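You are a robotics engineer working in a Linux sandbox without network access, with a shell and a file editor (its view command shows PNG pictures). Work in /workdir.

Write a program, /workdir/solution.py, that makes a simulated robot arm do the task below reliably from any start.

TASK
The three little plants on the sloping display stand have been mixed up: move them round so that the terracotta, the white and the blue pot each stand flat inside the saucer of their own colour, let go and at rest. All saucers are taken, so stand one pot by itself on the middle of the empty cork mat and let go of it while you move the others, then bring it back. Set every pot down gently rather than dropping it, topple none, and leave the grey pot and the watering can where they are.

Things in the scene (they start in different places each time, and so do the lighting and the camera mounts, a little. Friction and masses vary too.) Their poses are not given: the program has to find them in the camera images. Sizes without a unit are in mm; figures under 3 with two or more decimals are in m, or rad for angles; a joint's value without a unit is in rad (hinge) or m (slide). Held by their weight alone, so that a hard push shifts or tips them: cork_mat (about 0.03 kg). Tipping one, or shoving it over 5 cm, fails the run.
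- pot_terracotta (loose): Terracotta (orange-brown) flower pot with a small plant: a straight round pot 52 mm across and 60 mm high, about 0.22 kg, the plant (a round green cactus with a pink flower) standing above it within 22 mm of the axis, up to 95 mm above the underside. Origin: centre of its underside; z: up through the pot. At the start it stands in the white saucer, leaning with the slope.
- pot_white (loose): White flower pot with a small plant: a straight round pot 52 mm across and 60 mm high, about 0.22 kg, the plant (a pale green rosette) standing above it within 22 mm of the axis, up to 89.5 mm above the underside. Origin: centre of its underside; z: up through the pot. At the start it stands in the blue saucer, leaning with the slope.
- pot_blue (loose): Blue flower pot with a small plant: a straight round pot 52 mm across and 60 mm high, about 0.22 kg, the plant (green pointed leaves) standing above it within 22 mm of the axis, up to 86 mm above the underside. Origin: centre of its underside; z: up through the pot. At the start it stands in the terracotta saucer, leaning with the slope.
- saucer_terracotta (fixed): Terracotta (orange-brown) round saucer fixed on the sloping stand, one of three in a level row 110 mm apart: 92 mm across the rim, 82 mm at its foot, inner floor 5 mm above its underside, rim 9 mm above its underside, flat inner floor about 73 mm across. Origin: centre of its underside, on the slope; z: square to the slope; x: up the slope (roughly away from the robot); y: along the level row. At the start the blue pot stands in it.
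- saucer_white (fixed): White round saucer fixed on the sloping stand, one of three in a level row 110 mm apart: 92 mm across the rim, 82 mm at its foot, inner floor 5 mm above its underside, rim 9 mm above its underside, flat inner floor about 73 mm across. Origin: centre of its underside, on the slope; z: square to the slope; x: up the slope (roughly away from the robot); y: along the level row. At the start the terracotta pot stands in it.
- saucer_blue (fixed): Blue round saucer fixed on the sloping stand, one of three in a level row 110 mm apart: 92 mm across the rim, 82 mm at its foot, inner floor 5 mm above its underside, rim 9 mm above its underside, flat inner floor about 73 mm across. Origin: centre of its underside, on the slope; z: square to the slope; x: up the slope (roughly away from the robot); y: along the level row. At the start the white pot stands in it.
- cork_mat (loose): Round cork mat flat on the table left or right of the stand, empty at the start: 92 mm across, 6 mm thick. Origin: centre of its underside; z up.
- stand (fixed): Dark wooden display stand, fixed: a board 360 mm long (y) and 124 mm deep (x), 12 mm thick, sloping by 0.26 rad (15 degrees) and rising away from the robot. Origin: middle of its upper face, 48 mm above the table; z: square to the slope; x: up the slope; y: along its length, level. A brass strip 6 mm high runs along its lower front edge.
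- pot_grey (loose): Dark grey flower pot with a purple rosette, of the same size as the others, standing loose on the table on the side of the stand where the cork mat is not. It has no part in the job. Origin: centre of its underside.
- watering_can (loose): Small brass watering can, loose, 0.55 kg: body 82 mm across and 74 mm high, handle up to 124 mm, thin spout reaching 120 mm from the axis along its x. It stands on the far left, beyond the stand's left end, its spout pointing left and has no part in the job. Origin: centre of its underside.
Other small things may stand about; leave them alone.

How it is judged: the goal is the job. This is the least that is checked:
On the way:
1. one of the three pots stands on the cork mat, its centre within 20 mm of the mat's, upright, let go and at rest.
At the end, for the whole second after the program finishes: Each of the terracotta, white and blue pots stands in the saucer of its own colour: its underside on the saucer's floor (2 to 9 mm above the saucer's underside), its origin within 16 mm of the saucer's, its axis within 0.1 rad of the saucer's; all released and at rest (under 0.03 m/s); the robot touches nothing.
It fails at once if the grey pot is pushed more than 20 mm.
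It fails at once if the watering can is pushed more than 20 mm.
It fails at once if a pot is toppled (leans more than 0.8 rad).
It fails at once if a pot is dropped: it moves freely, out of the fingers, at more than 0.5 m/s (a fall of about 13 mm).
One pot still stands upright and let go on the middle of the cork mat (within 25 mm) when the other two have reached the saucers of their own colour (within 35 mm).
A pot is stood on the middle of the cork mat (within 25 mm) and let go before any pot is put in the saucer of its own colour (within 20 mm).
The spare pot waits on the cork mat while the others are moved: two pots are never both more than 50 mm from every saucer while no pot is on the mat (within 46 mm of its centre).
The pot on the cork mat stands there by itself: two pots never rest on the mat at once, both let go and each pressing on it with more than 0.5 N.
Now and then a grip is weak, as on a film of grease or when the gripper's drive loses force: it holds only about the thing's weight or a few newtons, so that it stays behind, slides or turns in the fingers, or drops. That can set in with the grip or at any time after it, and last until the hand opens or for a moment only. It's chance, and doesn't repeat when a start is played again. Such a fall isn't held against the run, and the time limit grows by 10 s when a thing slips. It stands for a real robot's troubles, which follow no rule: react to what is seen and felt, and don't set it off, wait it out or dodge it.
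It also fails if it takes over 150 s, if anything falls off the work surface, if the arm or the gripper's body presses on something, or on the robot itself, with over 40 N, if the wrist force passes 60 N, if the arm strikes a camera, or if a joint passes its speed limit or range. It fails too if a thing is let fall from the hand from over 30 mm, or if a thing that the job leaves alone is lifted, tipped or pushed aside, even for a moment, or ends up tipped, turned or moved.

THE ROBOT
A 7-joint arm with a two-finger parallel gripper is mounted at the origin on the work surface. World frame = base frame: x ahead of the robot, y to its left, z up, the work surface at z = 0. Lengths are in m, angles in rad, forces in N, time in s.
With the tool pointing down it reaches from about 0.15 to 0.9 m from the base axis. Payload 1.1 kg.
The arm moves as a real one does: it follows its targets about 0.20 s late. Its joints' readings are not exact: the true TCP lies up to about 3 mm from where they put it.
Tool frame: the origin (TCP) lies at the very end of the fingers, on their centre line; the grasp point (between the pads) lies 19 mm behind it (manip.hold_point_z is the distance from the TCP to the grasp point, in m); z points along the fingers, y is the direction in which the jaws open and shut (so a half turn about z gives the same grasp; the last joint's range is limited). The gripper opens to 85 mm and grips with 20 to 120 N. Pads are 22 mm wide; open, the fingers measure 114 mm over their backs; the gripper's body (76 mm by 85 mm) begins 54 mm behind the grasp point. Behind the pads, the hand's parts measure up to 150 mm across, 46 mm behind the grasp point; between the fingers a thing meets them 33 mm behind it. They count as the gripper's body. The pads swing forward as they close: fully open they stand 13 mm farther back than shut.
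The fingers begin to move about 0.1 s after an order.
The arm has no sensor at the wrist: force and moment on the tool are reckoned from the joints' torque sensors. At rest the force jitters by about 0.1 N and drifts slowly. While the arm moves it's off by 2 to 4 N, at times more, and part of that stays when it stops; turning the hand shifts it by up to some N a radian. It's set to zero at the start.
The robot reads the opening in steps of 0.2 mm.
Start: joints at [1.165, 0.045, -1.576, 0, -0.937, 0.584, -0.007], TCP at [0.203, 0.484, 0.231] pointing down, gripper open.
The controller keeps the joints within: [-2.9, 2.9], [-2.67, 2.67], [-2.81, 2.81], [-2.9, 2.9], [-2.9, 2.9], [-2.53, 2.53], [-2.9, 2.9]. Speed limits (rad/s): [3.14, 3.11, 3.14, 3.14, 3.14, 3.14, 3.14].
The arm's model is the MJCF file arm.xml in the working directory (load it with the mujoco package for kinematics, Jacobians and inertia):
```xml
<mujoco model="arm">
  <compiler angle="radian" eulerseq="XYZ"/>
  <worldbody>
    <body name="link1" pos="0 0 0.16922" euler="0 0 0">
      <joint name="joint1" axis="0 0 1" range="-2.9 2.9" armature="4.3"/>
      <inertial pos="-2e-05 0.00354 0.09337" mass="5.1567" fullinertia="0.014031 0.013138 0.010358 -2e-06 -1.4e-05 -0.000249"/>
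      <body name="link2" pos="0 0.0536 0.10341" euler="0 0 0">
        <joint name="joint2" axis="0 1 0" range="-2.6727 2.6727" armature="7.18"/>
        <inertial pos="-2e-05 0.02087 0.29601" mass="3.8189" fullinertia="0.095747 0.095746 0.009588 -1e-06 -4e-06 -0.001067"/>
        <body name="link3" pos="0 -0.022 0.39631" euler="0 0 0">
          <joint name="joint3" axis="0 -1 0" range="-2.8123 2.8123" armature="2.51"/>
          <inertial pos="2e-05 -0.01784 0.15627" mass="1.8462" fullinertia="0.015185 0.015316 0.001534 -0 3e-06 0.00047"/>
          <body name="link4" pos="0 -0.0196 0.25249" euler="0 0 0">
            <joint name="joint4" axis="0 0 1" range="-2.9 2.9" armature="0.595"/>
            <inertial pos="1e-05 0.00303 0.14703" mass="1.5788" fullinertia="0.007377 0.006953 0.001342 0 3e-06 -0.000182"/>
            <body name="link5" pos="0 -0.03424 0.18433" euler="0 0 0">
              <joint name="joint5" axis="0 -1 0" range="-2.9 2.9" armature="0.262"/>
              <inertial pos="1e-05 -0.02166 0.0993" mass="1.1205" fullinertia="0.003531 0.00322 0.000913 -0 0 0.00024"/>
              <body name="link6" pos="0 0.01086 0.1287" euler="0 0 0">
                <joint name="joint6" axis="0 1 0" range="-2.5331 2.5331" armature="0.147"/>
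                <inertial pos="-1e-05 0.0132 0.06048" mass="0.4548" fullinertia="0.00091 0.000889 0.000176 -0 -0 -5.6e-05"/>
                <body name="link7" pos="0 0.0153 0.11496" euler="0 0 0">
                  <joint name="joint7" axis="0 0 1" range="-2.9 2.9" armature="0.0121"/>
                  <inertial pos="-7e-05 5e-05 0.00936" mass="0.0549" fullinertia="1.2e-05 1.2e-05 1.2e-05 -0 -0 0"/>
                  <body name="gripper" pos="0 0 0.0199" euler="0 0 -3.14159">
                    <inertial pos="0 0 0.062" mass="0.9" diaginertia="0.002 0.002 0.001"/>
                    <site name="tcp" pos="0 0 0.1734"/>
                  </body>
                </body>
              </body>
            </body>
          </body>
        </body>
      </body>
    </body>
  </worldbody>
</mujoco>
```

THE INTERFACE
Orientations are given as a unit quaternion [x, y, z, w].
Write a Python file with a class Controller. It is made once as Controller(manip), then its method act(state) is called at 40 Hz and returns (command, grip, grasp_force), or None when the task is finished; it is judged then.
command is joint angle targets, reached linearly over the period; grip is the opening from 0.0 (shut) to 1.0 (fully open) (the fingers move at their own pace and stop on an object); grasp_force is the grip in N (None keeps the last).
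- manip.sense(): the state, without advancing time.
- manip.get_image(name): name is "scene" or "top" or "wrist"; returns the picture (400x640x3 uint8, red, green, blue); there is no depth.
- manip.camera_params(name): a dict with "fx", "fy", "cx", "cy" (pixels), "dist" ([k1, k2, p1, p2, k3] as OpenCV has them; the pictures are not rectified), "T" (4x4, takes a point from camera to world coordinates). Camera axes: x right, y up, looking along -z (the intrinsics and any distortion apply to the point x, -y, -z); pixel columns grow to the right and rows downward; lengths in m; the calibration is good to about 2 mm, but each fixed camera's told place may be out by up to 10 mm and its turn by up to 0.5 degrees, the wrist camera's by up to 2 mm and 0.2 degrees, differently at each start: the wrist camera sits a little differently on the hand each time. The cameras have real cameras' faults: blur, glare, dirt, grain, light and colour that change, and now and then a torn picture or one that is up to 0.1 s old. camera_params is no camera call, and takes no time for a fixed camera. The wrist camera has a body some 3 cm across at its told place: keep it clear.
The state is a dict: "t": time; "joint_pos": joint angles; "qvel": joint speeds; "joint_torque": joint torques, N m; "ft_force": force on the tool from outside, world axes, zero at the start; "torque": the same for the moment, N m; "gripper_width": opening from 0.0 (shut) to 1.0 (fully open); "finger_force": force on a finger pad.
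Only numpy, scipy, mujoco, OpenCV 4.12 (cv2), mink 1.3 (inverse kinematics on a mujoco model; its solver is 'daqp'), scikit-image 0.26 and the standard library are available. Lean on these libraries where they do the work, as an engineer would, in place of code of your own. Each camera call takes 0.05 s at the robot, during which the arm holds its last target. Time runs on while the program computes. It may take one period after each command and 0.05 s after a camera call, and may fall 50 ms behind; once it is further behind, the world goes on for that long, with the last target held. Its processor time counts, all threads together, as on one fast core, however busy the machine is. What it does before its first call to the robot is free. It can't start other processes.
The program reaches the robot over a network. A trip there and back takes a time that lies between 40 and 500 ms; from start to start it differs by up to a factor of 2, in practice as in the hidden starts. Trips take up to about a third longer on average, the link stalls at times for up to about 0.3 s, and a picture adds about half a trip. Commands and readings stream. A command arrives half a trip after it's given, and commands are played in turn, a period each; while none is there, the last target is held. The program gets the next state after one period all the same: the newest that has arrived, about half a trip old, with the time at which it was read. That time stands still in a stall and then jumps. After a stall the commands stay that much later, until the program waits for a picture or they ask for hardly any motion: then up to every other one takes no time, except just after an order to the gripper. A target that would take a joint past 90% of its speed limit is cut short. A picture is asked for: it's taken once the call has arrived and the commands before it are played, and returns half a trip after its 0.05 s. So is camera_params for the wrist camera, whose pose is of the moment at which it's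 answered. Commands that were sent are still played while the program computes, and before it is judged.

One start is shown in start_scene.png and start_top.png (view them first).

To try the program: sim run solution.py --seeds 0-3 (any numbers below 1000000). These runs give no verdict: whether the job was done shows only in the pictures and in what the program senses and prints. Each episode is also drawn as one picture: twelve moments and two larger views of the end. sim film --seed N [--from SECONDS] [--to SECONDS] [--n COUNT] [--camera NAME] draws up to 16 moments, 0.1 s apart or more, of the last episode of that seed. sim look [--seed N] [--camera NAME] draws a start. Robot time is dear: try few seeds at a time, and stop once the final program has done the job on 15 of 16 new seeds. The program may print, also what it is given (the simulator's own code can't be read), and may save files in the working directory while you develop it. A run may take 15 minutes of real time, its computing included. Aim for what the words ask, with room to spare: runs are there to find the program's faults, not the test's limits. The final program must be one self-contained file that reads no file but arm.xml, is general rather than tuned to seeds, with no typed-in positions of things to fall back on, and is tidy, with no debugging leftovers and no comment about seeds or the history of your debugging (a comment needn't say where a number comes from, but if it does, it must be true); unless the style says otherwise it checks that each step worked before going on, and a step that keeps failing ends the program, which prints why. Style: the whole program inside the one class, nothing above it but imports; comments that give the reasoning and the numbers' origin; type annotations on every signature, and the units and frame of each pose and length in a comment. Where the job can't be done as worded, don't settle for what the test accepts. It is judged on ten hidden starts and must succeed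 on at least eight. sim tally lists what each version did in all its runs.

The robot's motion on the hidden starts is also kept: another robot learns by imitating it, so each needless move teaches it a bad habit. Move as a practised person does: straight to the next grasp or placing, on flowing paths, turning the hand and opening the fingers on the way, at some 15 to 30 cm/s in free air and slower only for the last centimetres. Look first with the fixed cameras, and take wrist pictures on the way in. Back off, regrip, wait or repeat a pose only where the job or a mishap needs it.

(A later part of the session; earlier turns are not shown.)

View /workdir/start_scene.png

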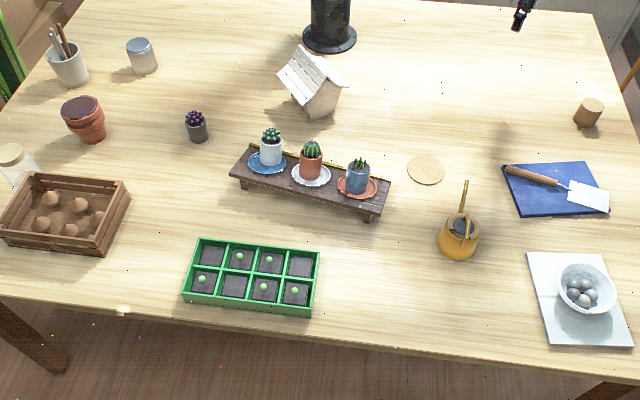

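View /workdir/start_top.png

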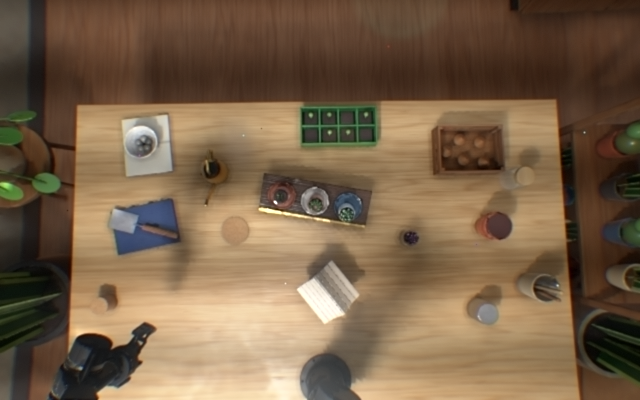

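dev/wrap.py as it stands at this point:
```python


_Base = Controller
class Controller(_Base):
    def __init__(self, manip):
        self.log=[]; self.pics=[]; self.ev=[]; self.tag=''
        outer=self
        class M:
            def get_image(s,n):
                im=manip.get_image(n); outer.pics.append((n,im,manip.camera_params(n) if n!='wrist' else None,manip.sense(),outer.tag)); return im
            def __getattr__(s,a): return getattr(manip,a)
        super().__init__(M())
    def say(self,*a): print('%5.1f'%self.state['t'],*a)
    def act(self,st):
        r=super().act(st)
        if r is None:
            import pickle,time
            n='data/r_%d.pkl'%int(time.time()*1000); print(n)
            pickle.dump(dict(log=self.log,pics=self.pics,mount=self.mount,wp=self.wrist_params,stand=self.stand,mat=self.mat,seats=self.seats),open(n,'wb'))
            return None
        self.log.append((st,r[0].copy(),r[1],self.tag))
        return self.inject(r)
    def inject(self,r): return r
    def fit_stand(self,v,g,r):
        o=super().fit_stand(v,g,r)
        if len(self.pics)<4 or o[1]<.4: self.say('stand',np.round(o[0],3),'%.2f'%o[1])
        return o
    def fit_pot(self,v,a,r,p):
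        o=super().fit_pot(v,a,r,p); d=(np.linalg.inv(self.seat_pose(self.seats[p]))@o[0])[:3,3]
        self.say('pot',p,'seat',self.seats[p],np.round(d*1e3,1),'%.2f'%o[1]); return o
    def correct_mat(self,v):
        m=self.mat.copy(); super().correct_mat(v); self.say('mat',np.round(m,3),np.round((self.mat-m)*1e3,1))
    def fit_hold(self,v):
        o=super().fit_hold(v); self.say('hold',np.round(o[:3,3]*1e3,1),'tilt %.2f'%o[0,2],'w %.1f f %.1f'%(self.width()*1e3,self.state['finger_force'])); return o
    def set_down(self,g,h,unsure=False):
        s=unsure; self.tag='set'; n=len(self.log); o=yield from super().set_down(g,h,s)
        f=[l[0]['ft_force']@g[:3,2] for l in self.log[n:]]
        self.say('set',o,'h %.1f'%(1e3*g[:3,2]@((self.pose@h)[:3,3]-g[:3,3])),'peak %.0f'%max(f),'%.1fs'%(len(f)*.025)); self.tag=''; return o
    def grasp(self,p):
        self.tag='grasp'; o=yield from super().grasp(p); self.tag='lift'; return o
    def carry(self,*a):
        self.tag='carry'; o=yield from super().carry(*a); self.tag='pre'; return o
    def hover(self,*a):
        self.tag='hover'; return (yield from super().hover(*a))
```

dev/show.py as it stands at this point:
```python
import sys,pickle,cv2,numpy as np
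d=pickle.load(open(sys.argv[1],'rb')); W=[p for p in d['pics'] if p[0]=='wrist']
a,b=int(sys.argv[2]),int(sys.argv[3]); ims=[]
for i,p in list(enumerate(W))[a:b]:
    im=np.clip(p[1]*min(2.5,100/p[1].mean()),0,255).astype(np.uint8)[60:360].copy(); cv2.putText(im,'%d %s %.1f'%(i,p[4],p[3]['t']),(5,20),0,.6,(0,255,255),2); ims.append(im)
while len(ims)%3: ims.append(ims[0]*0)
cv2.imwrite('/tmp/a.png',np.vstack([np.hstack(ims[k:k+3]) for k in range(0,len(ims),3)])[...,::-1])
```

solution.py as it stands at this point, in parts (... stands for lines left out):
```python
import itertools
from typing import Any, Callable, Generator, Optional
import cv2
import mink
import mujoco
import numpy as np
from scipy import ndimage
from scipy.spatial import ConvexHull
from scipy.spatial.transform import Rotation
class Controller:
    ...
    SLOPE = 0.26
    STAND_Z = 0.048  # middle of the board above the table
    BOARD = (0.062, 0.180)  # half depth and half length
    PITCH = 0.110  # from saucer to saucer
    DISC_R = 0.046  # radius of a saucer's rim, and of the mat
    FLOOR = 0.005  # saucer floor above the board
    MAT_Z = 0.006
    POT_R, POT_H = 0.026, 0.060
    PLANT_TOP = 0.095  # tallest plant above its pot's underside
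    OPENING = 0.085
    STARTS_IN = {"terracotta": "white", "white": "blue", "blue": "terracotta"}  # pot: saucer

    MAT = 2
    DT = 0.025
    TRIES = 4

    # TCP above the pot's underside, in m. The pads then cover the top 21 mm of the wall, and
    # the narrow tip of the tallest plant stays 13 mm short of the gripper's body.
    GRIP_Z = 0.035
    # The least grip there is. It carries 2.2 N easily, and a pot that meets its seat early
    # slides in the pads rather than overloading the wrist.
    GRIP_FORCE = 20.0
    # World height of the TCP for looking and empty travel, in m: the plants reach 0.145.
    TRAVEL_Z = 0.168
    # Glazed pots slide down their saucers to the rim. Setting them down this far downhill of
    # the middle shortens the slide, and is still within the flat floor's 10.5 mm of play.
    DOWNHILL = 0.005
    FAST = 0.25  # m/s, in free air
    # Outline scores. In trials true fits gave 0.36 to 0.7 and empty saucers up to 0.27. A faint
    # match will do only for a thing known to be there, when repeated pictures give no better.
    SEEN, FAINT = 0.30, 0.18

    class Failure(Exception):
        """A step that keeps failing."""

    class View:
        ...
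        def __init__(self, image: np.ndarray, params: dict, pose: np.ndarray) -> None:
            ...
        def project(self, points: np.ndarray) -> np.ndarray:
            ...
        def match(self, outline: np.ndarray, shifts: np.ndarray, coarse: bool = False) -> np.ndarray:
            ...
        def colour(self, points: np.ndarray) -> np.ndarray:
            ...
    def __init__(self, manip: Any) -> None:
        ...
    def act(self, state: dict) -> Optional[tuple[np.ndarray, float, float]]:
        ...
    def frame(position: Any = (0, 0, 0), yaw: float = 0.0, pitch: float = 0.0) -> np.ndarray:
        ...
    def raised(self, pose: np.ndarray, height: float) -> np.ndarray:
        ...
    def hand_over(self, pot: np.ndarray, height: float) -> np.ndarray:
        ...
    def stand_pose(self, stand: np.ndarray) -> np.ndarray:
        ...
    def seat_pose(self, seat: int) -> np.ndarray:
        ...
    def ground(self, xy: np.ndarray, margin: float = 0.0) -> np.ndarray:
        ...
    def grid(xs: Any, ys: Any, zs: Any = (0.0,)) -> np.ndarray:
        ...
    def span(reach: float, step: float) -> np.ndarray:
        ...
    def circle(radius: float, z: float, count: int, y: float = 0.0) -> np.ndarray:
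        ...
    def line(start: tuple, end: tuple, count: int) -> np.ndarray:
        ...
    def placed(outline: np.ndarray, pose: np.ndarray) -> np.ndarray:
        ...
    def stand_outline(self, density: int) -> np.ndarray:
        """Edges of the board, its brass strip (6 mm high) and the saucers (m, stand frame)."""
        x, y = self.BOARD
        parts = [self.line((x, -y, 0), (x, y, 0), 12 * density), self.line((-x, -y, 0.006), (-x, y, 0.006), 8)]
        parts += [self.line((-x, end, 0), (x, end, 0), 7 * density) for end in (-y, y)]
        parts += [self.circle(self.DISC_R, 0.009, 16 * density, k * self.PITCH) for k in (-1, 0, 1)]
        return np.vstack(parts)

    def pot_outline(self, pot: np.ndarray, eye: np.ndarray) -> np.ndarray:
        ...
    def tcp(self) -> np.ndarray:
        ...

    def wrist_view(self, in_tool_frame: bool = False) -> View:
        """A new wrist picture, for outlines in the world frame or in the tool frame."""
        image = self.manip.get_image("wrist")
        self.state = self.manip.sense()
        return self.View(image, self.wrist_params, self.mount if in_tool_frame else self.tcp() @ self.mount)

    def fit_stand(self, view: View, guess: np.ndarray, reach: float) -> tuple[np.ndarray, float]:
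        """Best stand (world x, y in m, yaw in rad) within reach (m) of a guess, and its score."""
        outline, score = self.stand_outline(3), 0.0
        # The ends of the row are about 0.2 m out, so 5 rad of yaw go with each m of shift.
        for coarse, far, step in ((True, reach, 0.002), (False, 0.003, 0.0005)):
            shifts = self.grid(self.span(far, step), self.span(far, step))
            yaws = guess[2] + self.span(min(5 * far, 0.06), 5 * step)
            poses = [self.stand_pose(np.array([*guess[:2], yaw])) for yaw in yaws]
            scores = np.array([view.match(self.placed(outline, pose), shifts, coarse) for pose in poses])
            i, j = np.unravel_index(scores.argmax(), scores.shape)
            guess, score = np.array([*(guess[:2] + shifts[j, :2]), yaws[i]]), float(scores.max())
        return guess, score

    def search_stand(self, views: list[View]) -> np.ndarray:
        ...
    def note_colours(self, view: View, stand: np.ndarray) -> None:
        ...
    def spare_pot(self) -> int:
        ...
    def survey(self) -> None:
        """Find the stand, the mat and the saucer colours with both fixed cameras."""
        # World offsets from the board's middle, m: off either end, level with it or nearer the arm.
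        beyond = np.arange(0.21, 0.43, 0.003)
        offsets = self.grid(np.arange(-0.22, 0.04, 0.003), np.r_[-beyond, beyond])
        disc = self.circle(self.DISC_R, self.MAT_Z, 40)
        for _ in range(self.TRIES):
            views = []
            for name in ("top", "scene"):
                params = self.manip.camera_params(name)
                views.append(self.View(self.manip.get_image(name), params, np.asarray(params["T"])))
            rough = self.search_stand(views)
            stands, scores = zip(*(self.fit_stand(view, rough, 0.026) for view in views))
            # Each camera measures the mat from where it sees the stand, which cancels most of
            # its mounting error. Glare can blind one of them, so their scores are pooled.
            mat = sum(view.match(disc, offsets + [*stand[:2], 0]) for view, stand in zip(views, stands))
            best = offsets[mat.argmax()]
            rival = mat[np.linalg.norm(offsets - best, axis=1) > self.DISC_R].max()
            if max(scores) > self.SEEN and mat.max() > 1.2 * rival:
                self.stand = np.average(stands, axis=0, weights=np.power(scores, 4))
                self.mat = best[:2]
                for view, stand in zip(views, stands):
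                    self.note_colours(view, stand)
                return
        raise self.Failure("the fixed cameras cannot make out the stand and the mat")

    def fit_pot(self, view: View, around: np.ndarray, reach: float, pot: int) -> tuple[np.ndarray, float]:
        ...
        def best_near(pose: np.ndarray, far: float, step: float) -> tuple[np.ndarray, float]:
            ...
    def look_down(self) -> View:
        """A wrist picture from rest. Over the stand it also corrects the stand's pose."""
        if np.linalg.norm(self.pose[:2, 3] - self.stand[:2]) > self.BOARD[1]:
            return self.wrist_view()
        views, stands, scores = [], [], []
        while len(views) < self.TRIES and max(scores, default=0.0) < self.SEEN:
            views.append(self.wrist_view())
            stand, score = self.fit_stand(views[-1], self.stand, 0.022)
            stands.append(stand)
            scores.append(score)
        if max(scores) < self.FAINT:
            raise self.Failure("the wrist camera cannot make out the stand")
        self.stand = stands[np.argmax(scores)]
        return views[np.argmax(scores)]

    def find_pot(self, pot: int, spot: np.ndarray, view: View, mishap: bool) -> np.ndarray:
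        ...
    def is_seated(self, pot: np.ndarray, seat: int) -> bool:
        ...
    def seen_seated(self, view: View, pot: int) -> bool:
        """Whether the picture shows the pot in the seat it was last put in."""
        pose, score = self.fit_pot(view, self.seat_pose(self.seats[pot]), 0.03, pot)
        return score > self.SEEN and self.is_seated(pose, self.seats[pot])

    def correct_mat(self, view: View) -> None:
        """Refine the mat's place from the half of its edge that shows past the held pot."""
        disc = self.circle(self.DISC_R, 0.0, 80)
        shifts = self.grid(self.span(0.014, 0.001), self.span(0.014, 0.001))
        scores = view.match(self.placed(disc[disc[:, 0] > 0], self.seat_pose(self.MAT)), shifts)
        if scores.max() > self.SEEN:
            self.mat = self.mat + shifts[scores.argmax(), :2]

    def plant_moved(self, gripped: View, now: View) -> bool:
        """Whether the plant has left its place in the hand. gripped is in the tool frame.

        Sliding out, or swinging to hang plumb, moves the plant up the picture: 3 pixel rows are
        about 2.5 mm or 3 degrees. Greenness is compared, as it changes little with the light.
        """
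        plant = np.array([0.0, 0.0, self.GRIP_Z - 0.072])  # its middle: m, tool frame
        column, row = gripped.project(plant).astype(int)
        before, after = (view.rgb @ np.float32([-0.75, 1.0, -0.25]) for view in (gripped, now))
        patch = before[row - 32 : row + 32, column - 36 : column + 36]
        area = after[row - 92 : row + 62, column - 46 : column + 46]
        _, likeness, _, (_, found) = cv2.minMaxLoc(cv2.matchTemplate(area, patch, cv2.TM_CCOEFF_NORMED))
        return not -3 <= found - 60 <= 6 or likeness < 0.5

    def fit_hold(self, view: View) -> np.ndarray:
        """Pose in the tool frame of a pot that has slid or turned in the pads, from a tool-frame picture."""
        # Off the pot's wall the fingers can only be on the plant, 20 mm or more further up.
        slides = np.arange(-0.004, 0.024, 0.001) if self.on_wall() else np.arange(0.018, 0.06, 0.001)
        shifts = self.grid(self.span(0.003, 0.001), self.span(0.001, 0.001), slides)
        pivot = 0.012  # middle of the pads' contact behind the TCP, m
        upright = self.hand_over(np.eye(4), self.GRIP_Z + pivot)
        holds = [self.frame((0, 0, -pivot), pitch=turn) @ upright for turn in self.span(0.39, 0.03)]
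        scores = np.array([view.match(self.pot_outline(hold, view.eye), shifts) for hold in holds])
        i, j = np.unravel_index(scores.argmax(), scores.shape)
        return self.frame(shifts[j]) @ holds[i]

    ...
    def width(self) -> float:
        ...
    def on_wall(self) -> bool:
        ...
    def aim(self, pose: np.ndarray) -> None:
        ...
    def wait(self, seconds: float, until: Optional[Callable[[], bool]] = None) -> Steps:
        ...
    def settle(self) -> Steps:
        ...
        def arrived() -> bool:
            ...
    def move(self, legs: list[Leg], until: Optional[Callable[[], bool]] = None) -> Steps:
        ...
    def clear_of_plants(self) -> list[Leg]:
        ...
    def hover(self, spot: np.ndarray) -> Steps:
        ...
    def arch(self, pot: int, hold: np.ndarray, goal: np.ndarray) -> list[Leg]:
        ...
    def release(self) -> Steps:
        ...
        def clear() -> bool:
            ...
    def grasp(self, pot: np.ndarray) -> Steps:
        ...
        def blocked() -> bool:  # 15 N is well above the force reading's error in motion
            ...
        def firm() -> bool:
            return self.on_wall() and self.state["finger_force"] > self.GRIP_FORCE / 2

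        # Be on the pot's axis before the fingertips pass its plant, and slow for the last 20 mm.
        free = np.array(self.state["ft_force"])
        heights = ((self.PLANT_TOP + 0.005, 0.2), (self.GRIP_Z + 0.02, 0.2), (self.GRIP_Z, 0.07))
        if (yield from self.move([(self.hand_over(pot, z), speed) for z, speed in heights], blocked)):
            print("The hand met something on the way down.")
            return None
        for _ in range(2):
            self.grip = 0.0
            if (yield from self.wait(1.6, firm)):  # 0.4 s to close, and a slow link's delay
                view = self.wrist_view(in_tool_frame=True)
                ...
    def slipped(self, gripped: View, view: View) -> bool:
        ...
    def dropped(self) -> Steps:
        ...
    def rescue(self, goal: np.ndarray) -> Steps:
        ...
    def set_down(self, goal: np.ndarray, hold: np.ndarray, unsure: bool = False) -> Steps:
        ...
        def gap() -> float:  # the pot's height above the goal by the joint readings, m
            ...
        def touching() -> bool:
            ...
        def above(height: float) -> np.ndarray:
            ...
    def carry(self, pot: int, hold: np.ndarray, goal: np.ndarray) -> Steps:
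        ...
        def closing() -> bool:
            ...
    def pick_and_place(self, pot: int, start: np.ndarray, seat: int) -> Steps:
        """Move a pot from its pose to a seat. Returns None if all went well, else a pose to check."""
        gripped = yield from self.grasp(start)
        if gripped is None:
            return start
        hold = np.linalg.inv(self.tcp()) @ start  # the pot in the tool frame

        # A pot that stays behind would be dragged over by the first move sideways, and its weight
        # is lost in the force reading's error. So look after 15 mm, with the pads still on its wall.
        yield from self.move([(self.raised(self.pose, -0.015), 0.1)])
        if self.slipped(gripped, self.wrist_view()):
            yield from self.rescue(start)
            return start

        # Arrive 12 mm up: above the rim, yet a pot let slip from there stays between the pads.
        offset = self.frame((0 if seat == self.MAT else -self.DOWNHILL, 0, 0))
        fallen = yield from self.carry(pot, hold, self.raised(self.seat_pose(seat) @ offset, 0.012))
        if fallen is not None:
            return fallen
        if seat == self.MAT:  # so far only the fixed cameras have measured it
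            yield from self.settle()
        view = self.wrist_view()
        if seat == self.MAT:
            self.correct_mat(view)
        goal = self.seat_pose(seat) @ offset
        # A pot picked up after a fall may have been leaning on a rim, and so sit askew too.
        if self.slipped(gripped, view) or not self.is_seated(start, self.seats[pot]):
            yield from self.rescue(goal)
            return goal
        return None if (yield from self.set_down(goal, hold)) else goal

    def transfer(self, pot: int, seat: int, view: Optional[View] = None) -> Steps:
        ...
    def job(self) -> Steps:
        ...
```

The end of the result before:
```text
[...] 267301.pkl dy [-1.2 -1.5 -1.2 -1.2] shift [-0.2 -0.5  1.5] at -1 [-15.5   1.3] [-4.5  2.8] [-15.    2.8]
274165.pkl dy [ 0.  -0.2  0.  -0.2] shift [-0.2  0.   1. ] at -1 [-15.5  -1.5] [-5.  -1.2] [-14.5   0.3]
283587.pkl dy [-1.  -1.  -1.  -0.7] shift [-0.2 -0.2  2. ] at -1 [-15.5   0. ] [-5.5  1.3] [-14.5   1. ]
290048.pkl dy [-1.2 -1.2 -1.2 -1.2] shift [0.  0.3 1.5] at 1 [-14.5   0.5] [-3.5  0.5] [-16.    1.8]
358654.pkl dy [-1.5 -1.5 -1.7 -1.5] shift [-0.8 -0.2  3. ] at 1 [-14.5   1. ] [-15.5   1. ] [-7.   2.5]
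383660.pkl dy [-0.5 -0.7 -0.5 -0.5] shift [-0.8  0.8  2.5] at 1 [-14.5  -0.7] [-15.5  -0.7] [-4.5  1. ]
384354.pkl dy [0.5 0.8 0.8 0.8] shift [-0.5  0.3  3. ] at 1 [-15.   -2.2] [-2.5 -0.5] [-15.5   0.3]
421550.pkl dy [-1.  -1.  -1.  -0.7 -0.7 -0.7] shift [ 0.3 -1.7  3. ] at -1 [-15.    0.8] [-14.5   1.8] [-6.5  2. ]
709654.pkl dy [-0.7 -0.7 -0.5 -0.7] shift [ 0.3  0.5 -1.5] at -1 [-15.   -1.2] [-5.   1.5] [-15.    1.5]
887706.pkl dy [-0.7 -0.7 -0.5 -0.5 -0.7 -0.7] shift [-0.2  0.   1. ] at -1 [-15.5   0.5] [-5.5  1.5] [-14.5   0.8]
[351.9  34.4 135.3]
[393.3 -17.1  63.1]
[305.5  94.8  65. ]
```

```bash
cd /workdir; python - <<'E'
s=open('solution.py').read()
def rep(a,b):
    global s
    assert s.count(a)==1,a
    s=s.replace(a,b)
rep('''    def fit_stand(self, view: View, guess: np.ndarray, reach: float) -> tuple[np.ndarray, float]:
        """Best stand (world x, y in m, yaw in rad) within reach (m) of a guess, and its score."""
''','''    def fit_stand(self, view: View, guess: np.ndarray, close: bool) -> tuple[np.ndarray, float]:
        """Best stand (world x, y in m, yaw in rad) within about 25 mm of a guess, and its score.

        In a close picture the camera's error in height would skew the fit, so height is left free.
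        """
''')
rep('''        for coarse, far, step in ((True, reach, 0.002), (False, 0.003, 0.0005)):
            shifts = self.grid(self.span(far, step), self.span(far, step))
''','''        for coarse, far, step in ((True, 0.024, 0.002), (False, 0.003, 0.0005)):
            heights = self.span(0.004 if close and not coarse else 0.0, 0.002)
            shifts = self.grid(self.span(far, step), self.span(far, step), heights)
''')
rep("self.fit_stand(view, rough, 0.026)","self.fit_stand(view, rough, close=False)")
rep("self.fit_stand(views[-1], self.stand, 0.022)","self.fit_stand(views[-1], self.stand, close=True)")
rep('''    def plant_moved(''','''    def correct_mount(self, gripped: View) -> None:
        """Correct the wrist camera's place along the jaws, from a tool-frame picture of a gripped pot.

        The fingers centre the pot, so any sideways offset seen is the camera's. Left in, it would
        put every pot off the middle of its saucer.
        """
        shifts = self.grid(self.span(0.005, 0.0005), self.span(0.003, 0.00025))
        scores = gripped.match(self.pot_outline(self.hand_over(np.eye(4), self.GRIP_Z), gripped.eye), shifts)
        if scores.max() > self.SEEN:
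            self.mount = self.frame((0, -shifts[scores.argmax(), 1], 0)) @ self.mount

    def plant_moved(''')
rep('''        hold = np.linalg.inv(self.tcp()) @ start  # the pot in the tool frame
''','''        self.correct_mount(gripped)
        hold = np.linalg.inv(self.tcp()) @ start  # the pot in the tool frame
        hold[1, 3] = 0.0  # the fingers have centred it
''')
rep('''            if (yield from self.wait(1.6, firm)):  # 0.4 s to close, and a slow link's delay
''','''            # Closing takes 0.4 s, and a slow link may add a second.
            if (yield from self.wait(1.6, self.on_wall)) and (yield from self.wait(0.5, firm)):
''')
rep('''        goal = self.seat_pose(seat) @ offset
        # A pot picked up after a fall may have been leaning on a rim, and so sit askew too.
        if self.slipped(gripped, view) or not self.is_seated(start, self.seats[pot]):
            yield from self.rescue(goal)
            return goal
        return None if (yield from self.set_down(goal, hold)) else goal
''','''        middle = self.seat_pose(seat)
        # A pot picked up after a fall may have been leaning on a rim, and so sit askew too.
        if self.slipped(gripped, view) or not self.is_seated(start, self.seats[pot]):
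            yield from self.rescue(middle)
            return middle
        return None if (yield from self.set_down(middle @ offset, hold)) else middle
''')
rep('''        parts = [self.line((x, -y, 0), (x, y, 0), 12 * density), self.line((-x, -y, 0.006), (-x, y, 0.006), 8)]
''','''        parts = [self.line((x, -y, 0), (x, y, 0), 12 * density)]
        parts.append(self.line((-x, -y, 0.006), (-x, y, 0.006), 8))
''')
rep('''    # TCP above the pot's underside, in m. The pads then cover the top 21 mm of the wall, and
    # the narrow tip of the tallest plant stays 13 mm short of the gripper's body.
''','''    # TCP above the pot's underside, in m. The pads then cover about 21 mm of the wall. The narrow
    # tip of the tallest plant passes between the finger links, 13 mm short of the gripper's body.
''')
open('solution.py','w').write(s)
w=open('dev/wrap.py').read()
w=w.replace("def fit_stand(self,v,g,r):\n        o=super().fit_stand(v,g,r)","def fit_stand(self,v,g,close):\n        o=super().fit_stand(v,g,close)").replace("    def fit_hold(","    def correct_mount(self,v):\n        super().correct_mount(v); self.say('mount y %.1f'%(self.mount[1,3]*1e3))\n    def fit_hold(")
open('dev/wrap.py','w').write(w)
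E
cat solution.py dev/wrap.py > dev/logged.py;  sim run dev/logged.py --seeds 1,21,29,200 | grep -v -e printed -e drawn
```

```text
seed 1: ran (41.55 s, 0.53 s of it while the program computed)
  peaks (forces smoothed over 0.04 s; joint_speed as a share of its limit): {'wrist_N': 14.33, 'joint_speed': 0.25}
      0.1 stand [0.585 0.041 0.228] 0.53
      0.1 stand [0.6   0.029 0.23 ] 0.49
      4.8 stand [0.59  0.029 0.229] 0.55
      4.8 pot -1 seat -1 [-14.7   5.    0. ] 0.60
      6.8 mount y 12.6
     11.2 mat [-0.091  0.264] [2. 1.]
     12.8 set True h 0.2 peak 11 1.6s
     15.5 pot 0 seat 0 [-3.5 -0.7  0. ] 0.55
     17.5 mount y 12.6
     21.3 set True h 0.4 peak 13 1.7s
     23.6 pot 1 seat 1 [-4.6 -2.4  0. ] 0.48
     25.6 mount y 12.6
     29.5 set True h 0.3 peak 14 1.7s
     32.1 pot -1 seat 2 [-1.  2.  0.] 0.45
     34.2 mount y 12.6
     38.3 set True h -0.1 peak 13 1.7s
     40.0 pot -1 seat 1 [-15.6   0.1  -0. ] 0.45
     40.0 pot 0 seat -1 [-15.9  -4.9   0. ] 0.40
     40.0 pot 1 seat 0 [-3.  -2.5 -0. ] 0.41
    All three pots stand in their own saucers.
    data/r_1799222084606.pkl
seed 21: ran (40.22 s, 0.6 s of it while the program computed)
  peaks (forces smoothed over 0.04 s; joint_speed as a share of its limit): {'wrist_N': 14.72, 'joint_speed': 0.22}
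      0.1 stand [ 0.622  0.015 -0.21 ] 0.50
      0.1 stand [ 0.61   0.006 -0.202] 0.47
      4.0 stand [ 0.616  0.007 -0.199] 0.65
      4.0 pot 1 seat 1 [ 2. -3. -0.] 0.54
      6.0 mount y 11.4
     10.5 mat [-0.091 -0.333] [-4.  4.]
     12.4 set True h -0.4 peak 10 1.9s
     15.3 pot 0 seat 0 [-2.8 -0.3 -0. ] 0.40
     17.1 mount y 11.2
     20.8 set True h 0.0 peak 10 1.7s
     23.1 pot -1 seat -1 [-15.8  -2.3  -0. ] 0.48
     25.0 mount y 11.2
     28.7 set True h -0.0 peak 11 1.7s
     31.4 pot 1 seat 2 [1.5 0.5 0. ] 0.48
     33.4 mount y 11.2
     37.4 set True h 0.4 peak 14 1.5s
     38.7 pot -1 seat 0 [-15.3   1.5   0. ] 0.45
     38.7 pot 0 seat 1 [-4.5  2.5 -0. ] 0.37
     38.7 pot 1 seat -1 [-15.3  -1.   -0. ] 0.48
    All three pots stand in their own saucers.
    data/r_1799222083513.pkl
seed 29: ran (43.98 s, 0.69 s of it while the program computed)
  peaks (forces smoothed over 0.04 s; joint_speed as a share of its limit): {'wrist_N': 16.17, 'joint_speed': 0.21}
      0.1 stand [ 0.554  0.    -0.112] 0.54
      0.1 stand [ 0.566 -0.004 -0.117] 0.45
      4.4 stand [ 0.556  0.001 -0.109] 0.53
      4.4 pot 1 seat 1 [-5.   4.5 -0. ] 0.46
      6.5 mount y 11.2
     11.3 mat [-0.07 -0.3 ] [-3. -6.]
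     13.2 set True h 0.0 peak 10 1.9s
     16.2 pot 0 seat 0 [4.  5.2 0. ] 0.39
     18.3 mount y 11.2
     22.3 set True h -0.1 peak 13 1.8s
     24.7 pot -1 seat -1 [-15.4   2.9   0. ] 0.56
     26.8 mount y 10.9
     30.9 set True h -0.1 peak 18 1.8s
     33.7 pot 1 seat 2 [2.5 0.5 0. ] 0.47
     35.9 mount y 11.2
     40.4 set True h -0.0 peak 18 1.8s
     41.9 pot -1 seat 0 [-16.1   1.3  -0. ] 0.48
     41.9 pot 0 seat 1 [-5.5  4.5  0. ] 0.29
     42.4 pot 0 seat 1 [-5.5  4.  -0. ] 0.31
     42.4 pot 1 seat -1 [-15.6  -0.7  -0. ] 0.48
    All three pots stand in their own saucers.
    data/r_1799222090135.pkl
seed 200: ran (42.52 s, 0.55 s of it while the program computed)
  peaks (forces smoothed over 0.04 s; joint_speed as a share of its limit): {'wrist_N': 16.36, 'joint_speed': 0.21}
      0.1 stand [ 0.596  0.003 -0.155] 0.45
      0.1 stand [ 0.603  0.008 -0.165] 0.54
      4.7 stand [ 0.604  0.011 -0.152] 0.57
      4.7 pot -1 seat -1 [-1.  -4.5 -0. ] 0.46
      6.7 mount y 11.6
      9.6 mat [-0.133 -0.318] [-4. -3.]
     11.5 set True h -0.5 peak 9 1.9s
     14.5 pot 0 seat 0 [-0.6  3.5 -0. ] 0.44
     16.6 mount y 11.6
     20.5 set True h 0.4 peak 13 1.6s
     22.8 pot 1 seat 1 [-15.8   2.7  -0. ] 0.45
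     24.8 mount y 11.9
     28.5 set True h 0.4 peak 14 1.5s
     31.5 pot -1 seat 2 [-1.5  0.   0. ] 0.45
     33.6 mount y 11.6
     39.6 set True h 0.7 peak 16 1.7s
     41.0 pot -1 seat 1 [-15.5   1.5  -0. ] 0.46
     41.0 pot 0 seat -1 [-4.  -2.5 -0. ] 0.46
     41.0 pot 1 seat 0 [-15.5  -1.   -0. ] 0.41
    All three pots stand in their own saucers.
    data/r_1799222089684.pkl
4 run
```

```bash
cd /workdir; python dev/t11.py 17 | head -5; python - <<'E'
s=open('solution.py').read()
a="        return score > self.SEEN and self.is_seated(pose, self.seats[pot])\n"
assert a in s
s=s.replace(a,"        # A pot at the far end of the row is partly out of the picture, and scores a little less.\n        return score > 0.8 * self.SEEN and self.is_seated(pose, self.seats[pot])\n")
s=s.replace("true fits gave 0.36 to 0.7 and","pots seen from above gave 0.36 or more and").replace('''    # Outline scores. In trials pots seen from above gave 0.36 or more and empty saucers up to 0.27. A faint
    # match will do only for a thing known to be there, when repeated pictures give no better.
''','''    # Outline scores. In trials pots seen from above gave 0.36 or more, empty saucers up to 0.27.
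    # A faint match will do only for a thing known to be there, when more pictures give no better.
''')
open('solution.py','w').write(s)
E
sed -n 1,62p solution.py; sim run solution.py --seeds 1000-1007 | grep -v printed
```

```text
083513.pkl dy [-0.2  0.   0.   0. ] shift [0.  0.3 2. ] at -1 [-15.5  -1.2] [-15.    0.3] [-4.5  0.8]
084606.pkl dy [0. 0. 0. 0.] shift [-0.2  0.3  3. ] at 1 [-15.   -2.2] [-3.  -1.7] [-15.5  -0.2]
089684.pkl dy [ 0.   0.  -0.2  0. ] shift [-0.5 -0.2  2. ] at 1 [-3.5 -0.5] [-15.   0.] [-15.   2.]
090135.pkl dy [0.  0.  0.3 0. ] shift [0.  0.5 1.5] at -1 [-15.5  -1.2] [-15.5   0.3] [-5.   2.3]
[351.9  34.4 135.3]
import itertools
from typing import Any, Callable, Generator, Optional

import cv2
import mink
import mujoco
import numpy as np
from scipy import ndimage
from scipy.spatial import ConvexHull
from scipy.spatial.transform import Rotation


class Controller:
    """Sorts three pots into the saucers of their colour, parking one on the cork mat.

    The fixed cameras find the stand, the mat and the order of the saucers. The wrist camera
    measures each pot on the way in, and watches it for slip while it is held. Everything is
    found by matching outlines of the known shapes to the edges in a picture.

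    Lengths are in m, angles in rad, forces in N, times in s. A pose is a 4x4 matrix from the
    thing's frame to the world frame, unless a comment names another frame. A pot's frame has
    its origin in the middle of the underside and z up the axis. A "seat" is a place for a pot:
    saucer -1, 0 or 1 (right to left along the stand), or MAT. A pot is known by the number of
    the saucer it starts in. An "outline" has one row per point: position, then unit tangent.
    """

    Steps = Generator[None, None, Any]  # a routine that yields once per control period
    Leg = tuple[np.ndarray, float]  # TCP pose to go to, and the speed on the way there in m/s

    # Sizes from the task description, in m and rad.
    SLOPE = 0.26
    STAND_Z = 0.048  # middle of the board above the table
    BOARD = (0.062, 0.180)  # half depth and half length
    PITCH = 0.110  # from saucer to saucer
    DISC_R = 0.046  # radius of a saucer's rim, and of the mat
    FLOOR = 0.005  # saucer floor above the board
    MAT_Z = 0.006
    POT_R, POT_H = 0.026, 0.060
    PLANT_TOP = 0.095  # tallest plant above its pot's underside
    OPENING = 0.085
    STARTS_IN = {"terracotta": "white", "white": "blue", "blue": "terracotta"}  # pot: saucer

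    MAT = 2
    DT = 0.025
    TRIES = 4

    # TCP above the pot's underside, in m. The pads then cover about 21 mm of the wall. The narrow
    # tip of the tallest plant passes between the finger links, 13 mm short of the gripper's body.
    GRIP_Z = 0.035
    # The least grip there is. It carries 2.2 N easily, and a pot that meets its seat early
    # slides in the pads rather than overloading the wrist.
    GRIP_FORCE = 20.0
    # World height of the TCP for looking and empty travel, in m: the plants reach 0.145.
    TRAVEL_Z = 0.168
    # Glazed pots slide down their saucers to the rim. Setting them down this far downhill of
    # the middle shortens the slide, and is still within the flat floor's 10.5 mm of play.
    DOWNHILL = 0.005
    FAST = 0.25  # m/s, in free air
    # Outline scores. In trials pots seen from above gave 0.36 or more, empty saucers up to 0.27.
    # A faint match will do only for a thing known to be there, when more pictures give no better.
    SEEN, FAINT = 0.30, 0.18

seed 1000: ran (43.51 s, 0.47 s of it while the program computed)
  peaks (forces smoothed over 0.04 s; joint_speed as a share of its limit): {'wrist_N': 20.98, 'joint_speed': 0.19}
    All three pots stand in their own saucers.
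seed 1001: ran (44.04 s, 0.43 s of it while the program computed)
  peaks (forces smoothed over 0.04 s; joint_speed as a share of its limit): {'wrist_N': 15.85, 'joint_speed': 0.2}
    All three pots stand in their own saucers.
seed 1002: ran (42.65 s, 0.43 s of it while the program computed)
  peaks (forces smoothed over 0.04 s; joint_speed as a share of its limit): {'wrist_N': 18.05, 'joint_speed': 0.19}
    All three pots stand in their own saucers.
seed 1003: ran (40.99 s, 0.48 s of it while the program computed)
  peaks (forces smoothed over 0.04 s; joint_speed as a share of its limit): {'wrist_N': 17.75, 'joint_speed': 0.21}
    All three pots stand in their own saucers.
seed 1004: ran (41.49 s, 0.42 s of it while the program computed)
  peaks (forces smoothed over 0.04 s; joint_speed as a share of its limit): {'wrist_N': 15.94, 'joint_speed': 0.21}
    All three pots stand in their own saucers.
seed 1005: ran (45.78 s, 0.6 s of it while the program computed)
  peaks (forces smoothed over 0.04 s; joint_speed as a share of its limit): {'wrist_N': 23.17, 'joint_speed': 0.2}
    The pot has shifted in the fingers.
    All three pots stand in their own saucers.
seed 1006: ran (43.4 s, 0.48 s of it while the program computed)
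  peaks (forces smoothed over 0.04 s; joint_speed as a share of its limit): {'wrist_N': 14.33, 'joint_speed': 0.21}
    All three pots stand in their own saucers.
seed 1007: ran (44.48 s, 0.52 s of it while the program computed)
  peaks (forces smoothed over 0.04 s; joint_speed as a share of its limit): {'wrist_N': 19.25, 'joint_speed': 0.23}
    All three pots stand in their own saucers.
seed 1000 drawn, picture: /workdir/pics/film_36_1000.png
seed 1001 drawn, picture: /workdir/pics/film_36_1001.png
seed 1002 drawn, picture: /workdir/pics/film_36_1002.png
seed 1003 drawn, picture: /workdir/pics/film_36_1003.png
seed 1004 drawn, picture: /workdir/pics/film_36_1004.png
seed 1005 drawn, picture: /workdir/pics/film_36_1005.png
seed 1006 drawn, picture: /workdir/pics/film_36_1006.png
seed 1007 drawn, picture: /workdir/pics/film_36_1007.png
8 run
```

```bash
cd /workdir; python - <<'E'
s=open('solution.py').read()
a='''    # The least grip there is. It carries 2.2 N easily, and a pot that meets its seat early
    # slides in the pads rather than overloading the wrist.
'''
assert a in s
s=s.replace(a,'''    # The least grip there is, in N. It is ample for a pot's 2.2 N, and keeps down the force on
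    # the wrist should a pot meet its seat early and have to slide in the pads.
''')
open('solution.py','w').write(s)
E
sim run solution.py --seeds 1008-1015 | grep -v -e printed -e drawn; python - <<'E'
import cv2,glob,numpy as np
t=[]
for s in range(1000,1016):
    im=cv2.imread(glob.glob(f'/workdir/pics/film_*_{s}.png')[0])
    a=cv2.resize(im[730:1010,0:600],(480,224)); b=np.hstack([cv2.resize(im[y+65:y+165,x+60:x+260],(240,120)) for x,y in((0,0),(900,450))])
    x=np.vstack([a,b]); cv2.putText(x,str(s),(5,22),0,.7,(0,255,255),2); t.append(x)
cv2.imwrite('/tmp/a.png',np.vstack([np.hstack(t[i:i+4]) for i in range(0,16,4)]))
E
```

View /tmp/a.png

```text
seed 1008: ran (39.83 s, 0.51 s of it while the program computed)
  peaks (forces smoothed over 0.04 s; joint_speed as a share of its limit): {'wrist_N': 16.57, 'joint_speed': 0.19}
    All three pots stand in their own saucers.
seed 1009: ran (49.28 s, 0.54 s of it while the program computed)
  peaks (forces smoothed over 0.04 s; joint_speed as a share of its limit): {'wrist_N': 16.46, 'joint_speed': 0.21}
    The grip is not firm.
    The grip is not firm.
    All three pots stand in their own saucers.
seed 1010: ran (44.88 s, 0.5 s of it while the program computed)
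  peaks (forces smoothed over 0.04 s; joint_speed as a share of its limit): {'wrist_N': 18.63, 'joint_speed': 0.27}
    All three pots stand in their own saucers.
seed 1011: ran (39.93 s, 0.53 s of it while the program computed)
  peaks (forces smoothed over 0.04 s; joint_speed as a share of its limit): {'wrist_N': 16.89, 'joint_speed': 0.18}
    All three pots stand in their own saucers.
seed 1012: ran (41.67 s, 0.49 s of it while the program computed)
  peaks (forces smoothed over 0.04 s; joint_speed as a share of its limit): {'wrist_N': 18.45, 'joint_speed': 0.19}
    All three pots stand in their own saucers.
seed 1013: ran (44.83 s, 0.47 s of it while the program computed)
  peaks (forces smoothed over 0.04 s; joint_speed as a share of its limit): {'wrist_N': 15.35, 'joint_speed': 0.2}
    All three pots stand in their own saucers.
seed 1014: ran (40.43 s, 0.52 s of it while the program computed)
  peaks (forces smoothed over 0.04 s; joint_speed as a share of its limit): {'wrist_N': 14.47, 'joint_speed': 0.26}
    All three pots stand in their own saucers.
seed 1015: ran (45.7 s, 0.48 s of it while the program computed)
  peaks (forces smoothed over 0.04 s; joint_speed as a share of its limit): {'wrist_N': 15.37, 'joint_speed': 0.24}
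    The pot has shifted in the fingers.
    All three pots stand in their own saucers.
8 run
```

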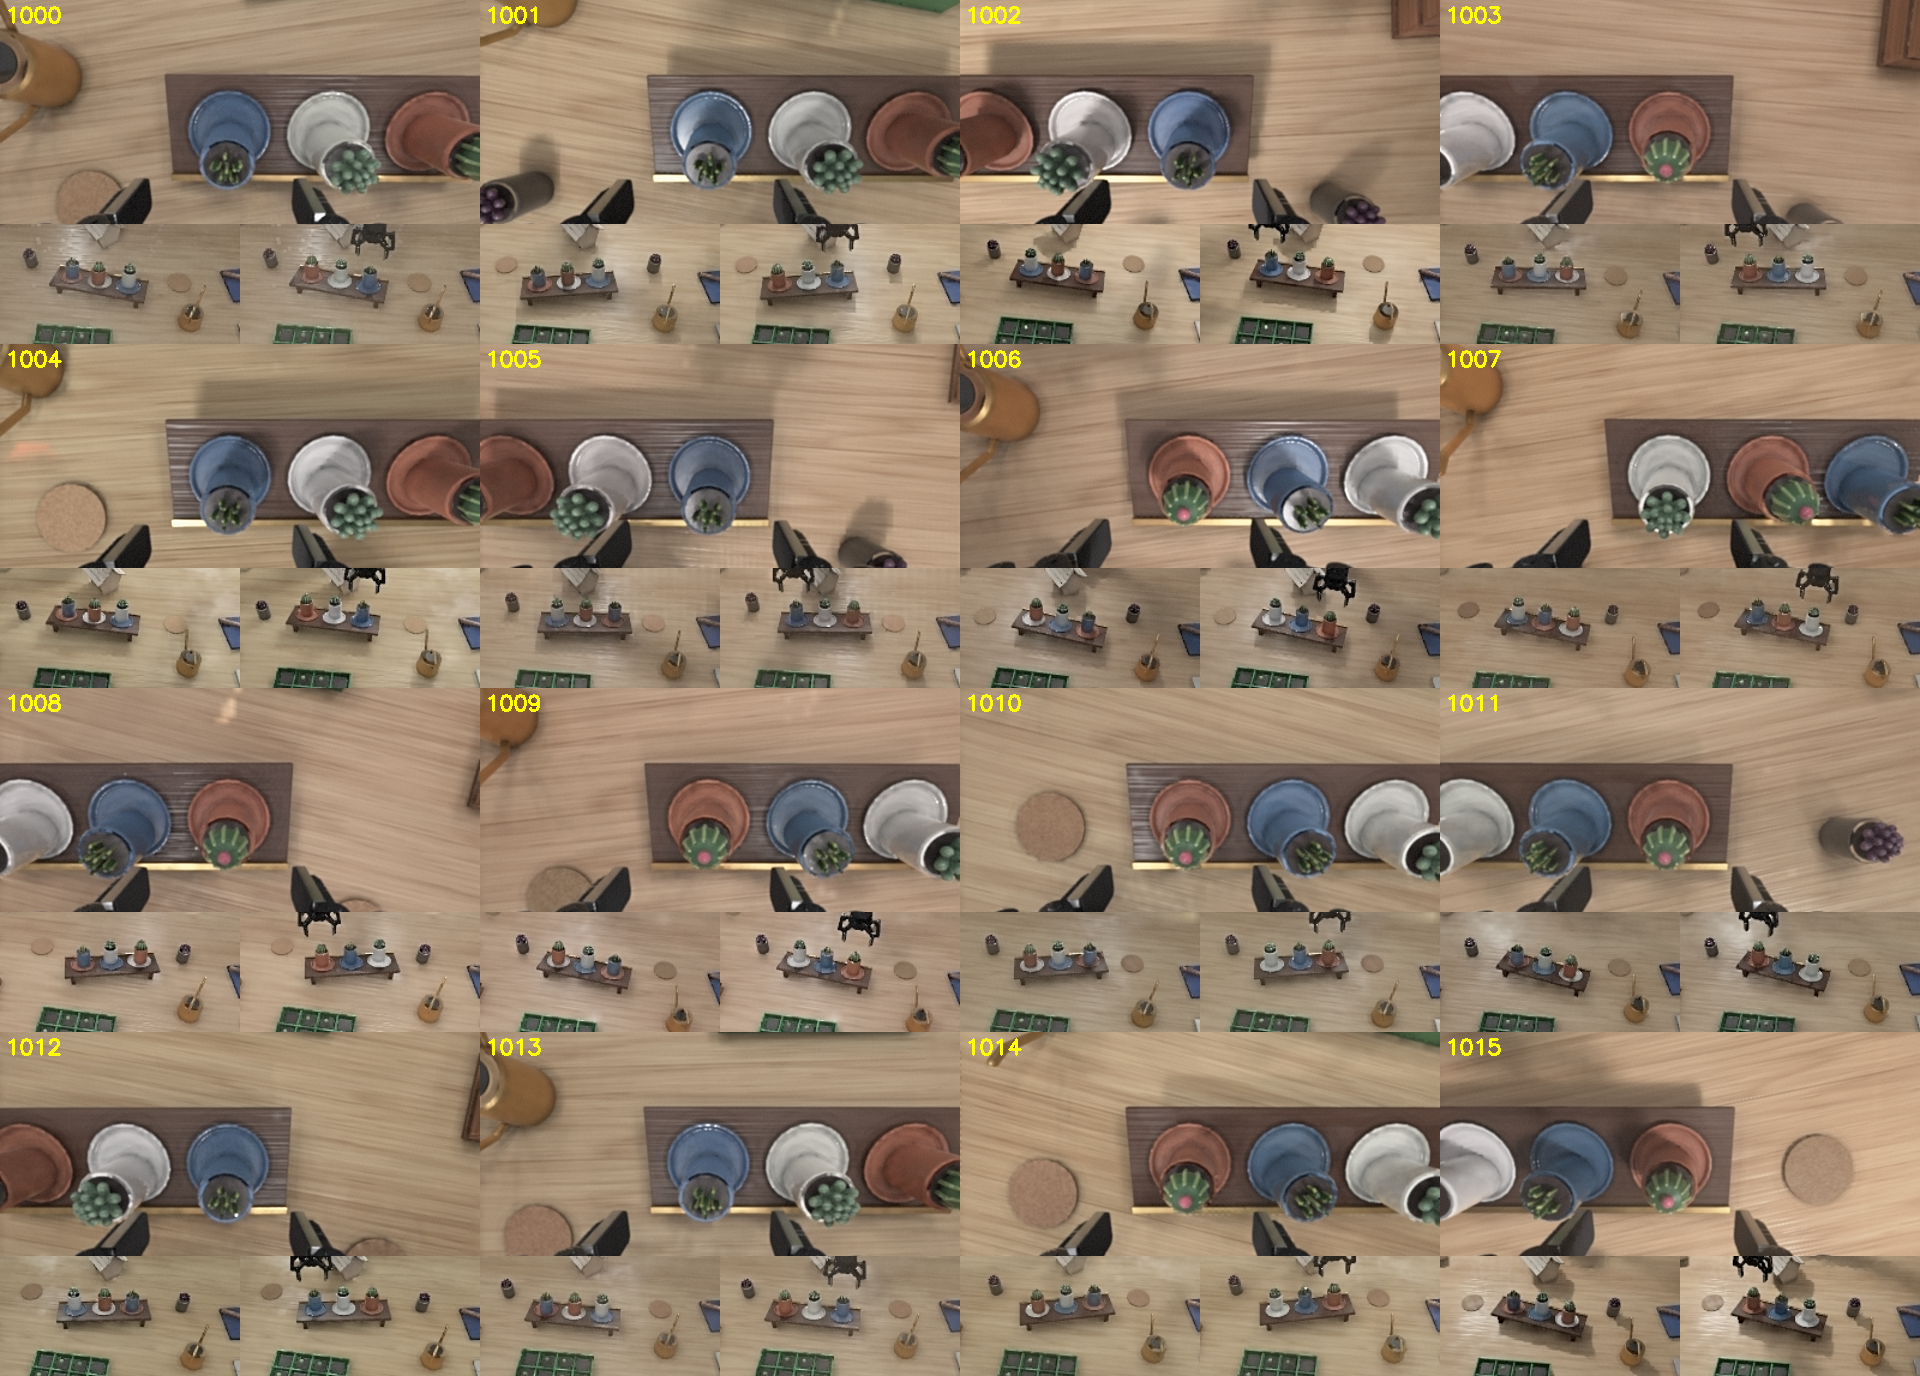

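```bash
cd /workdir; python - <<'E'
import ast
t=ast.parse(open('solution.py').read())
print([type(n).__name__ for n in t.body])
print('unannotated:',[f.name for f in ast.walk(t) if isinstance(f,ast.FunctionDef) and (f.returns is None or any(a.annotation is None and a.arg!='self' for a in f.args.args))])
E
grep -n -i -e seed -e 'open(' -e pickle solution.py; wc -l solution.py; sim tally
```

```text
['Import', 'ImportFrom', 'Import', 'Import', 'Import', 'Import', 'ImportFrom', 'ImportFrom', 'ImportFrom', 'ClassDef']
unannotated: []
720 solution.py
versions 1-1: 1 runs
version 2, dev/probe1.py: 4 runs, on seeds 11,14,21,29; peak wrist force 1 N, highest fall 0 mm, largest shift of a thing to be left alone 0 mm
version 3, dev/probe2.py: 2 runs, on seeds 11,14; peak wrist force 35 N, highest fall 0 mm, largest shift of a thing to be left alone 0 mm
version 4, dev/logged.py: 4 runs, on seeds 0-3; peak wrist force 27 N, highest fall 0 mm, largest shift of a thing to be left alone 0 mm
version 5, dev/faultA.py: 1 runs, on seeds 4; peak wrist force 17 N, highest fall 19 mm, largest shift of a thing to be left alone 0 mm
version 6, dev/faultB.py: 1 runs, on seeds 3; peak wrist force 15 N, highest fall 103 mm, largest shift of a thing to be left alone 0 mm
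version 7, dev/logged.py: 8 runs, on seeds 100-107; peak wrist force 22 N, highest fall 0 mm, largest shift of a thing to be left alone 0 mm
version 8, dev/faultA.py: 1 runs, on seeds 2; peak wrist force 16 N, highest fall 7 mm, largest shift of a thing to be left alone 0 mm
version 9, dev/faultA.py: 1 runs, on seeds 2; peak wrist force 13 N, highest fall 22 mm, largest shift of a thing to be left alone 0 mm
version 10, dev/faultA.py: 1 runs, on seeds 2; peak wrist force 16 N, highest fall 8 mm, largest shift of a thing to be left alone 0 mm
version 11, dev/logged.py: 4 runs, on seeds 1,21,29,200; peak wrist force 16 N, highest fall 0 mm, largest shift of a thing to be left alone 0 mm
version 12, solution.py: 8 runs, on seeds 1000-1007; peak wrist force 23 N, highest fall 0 mm, largest shift of a thing to be left alone 0 mm
version 13, solution.py as it stands: 8 runs, on seeds 1008-1015; peak wrist force 19 N, highest fall 0 mm, largest shift of a thing to be left alone 0 mm
```

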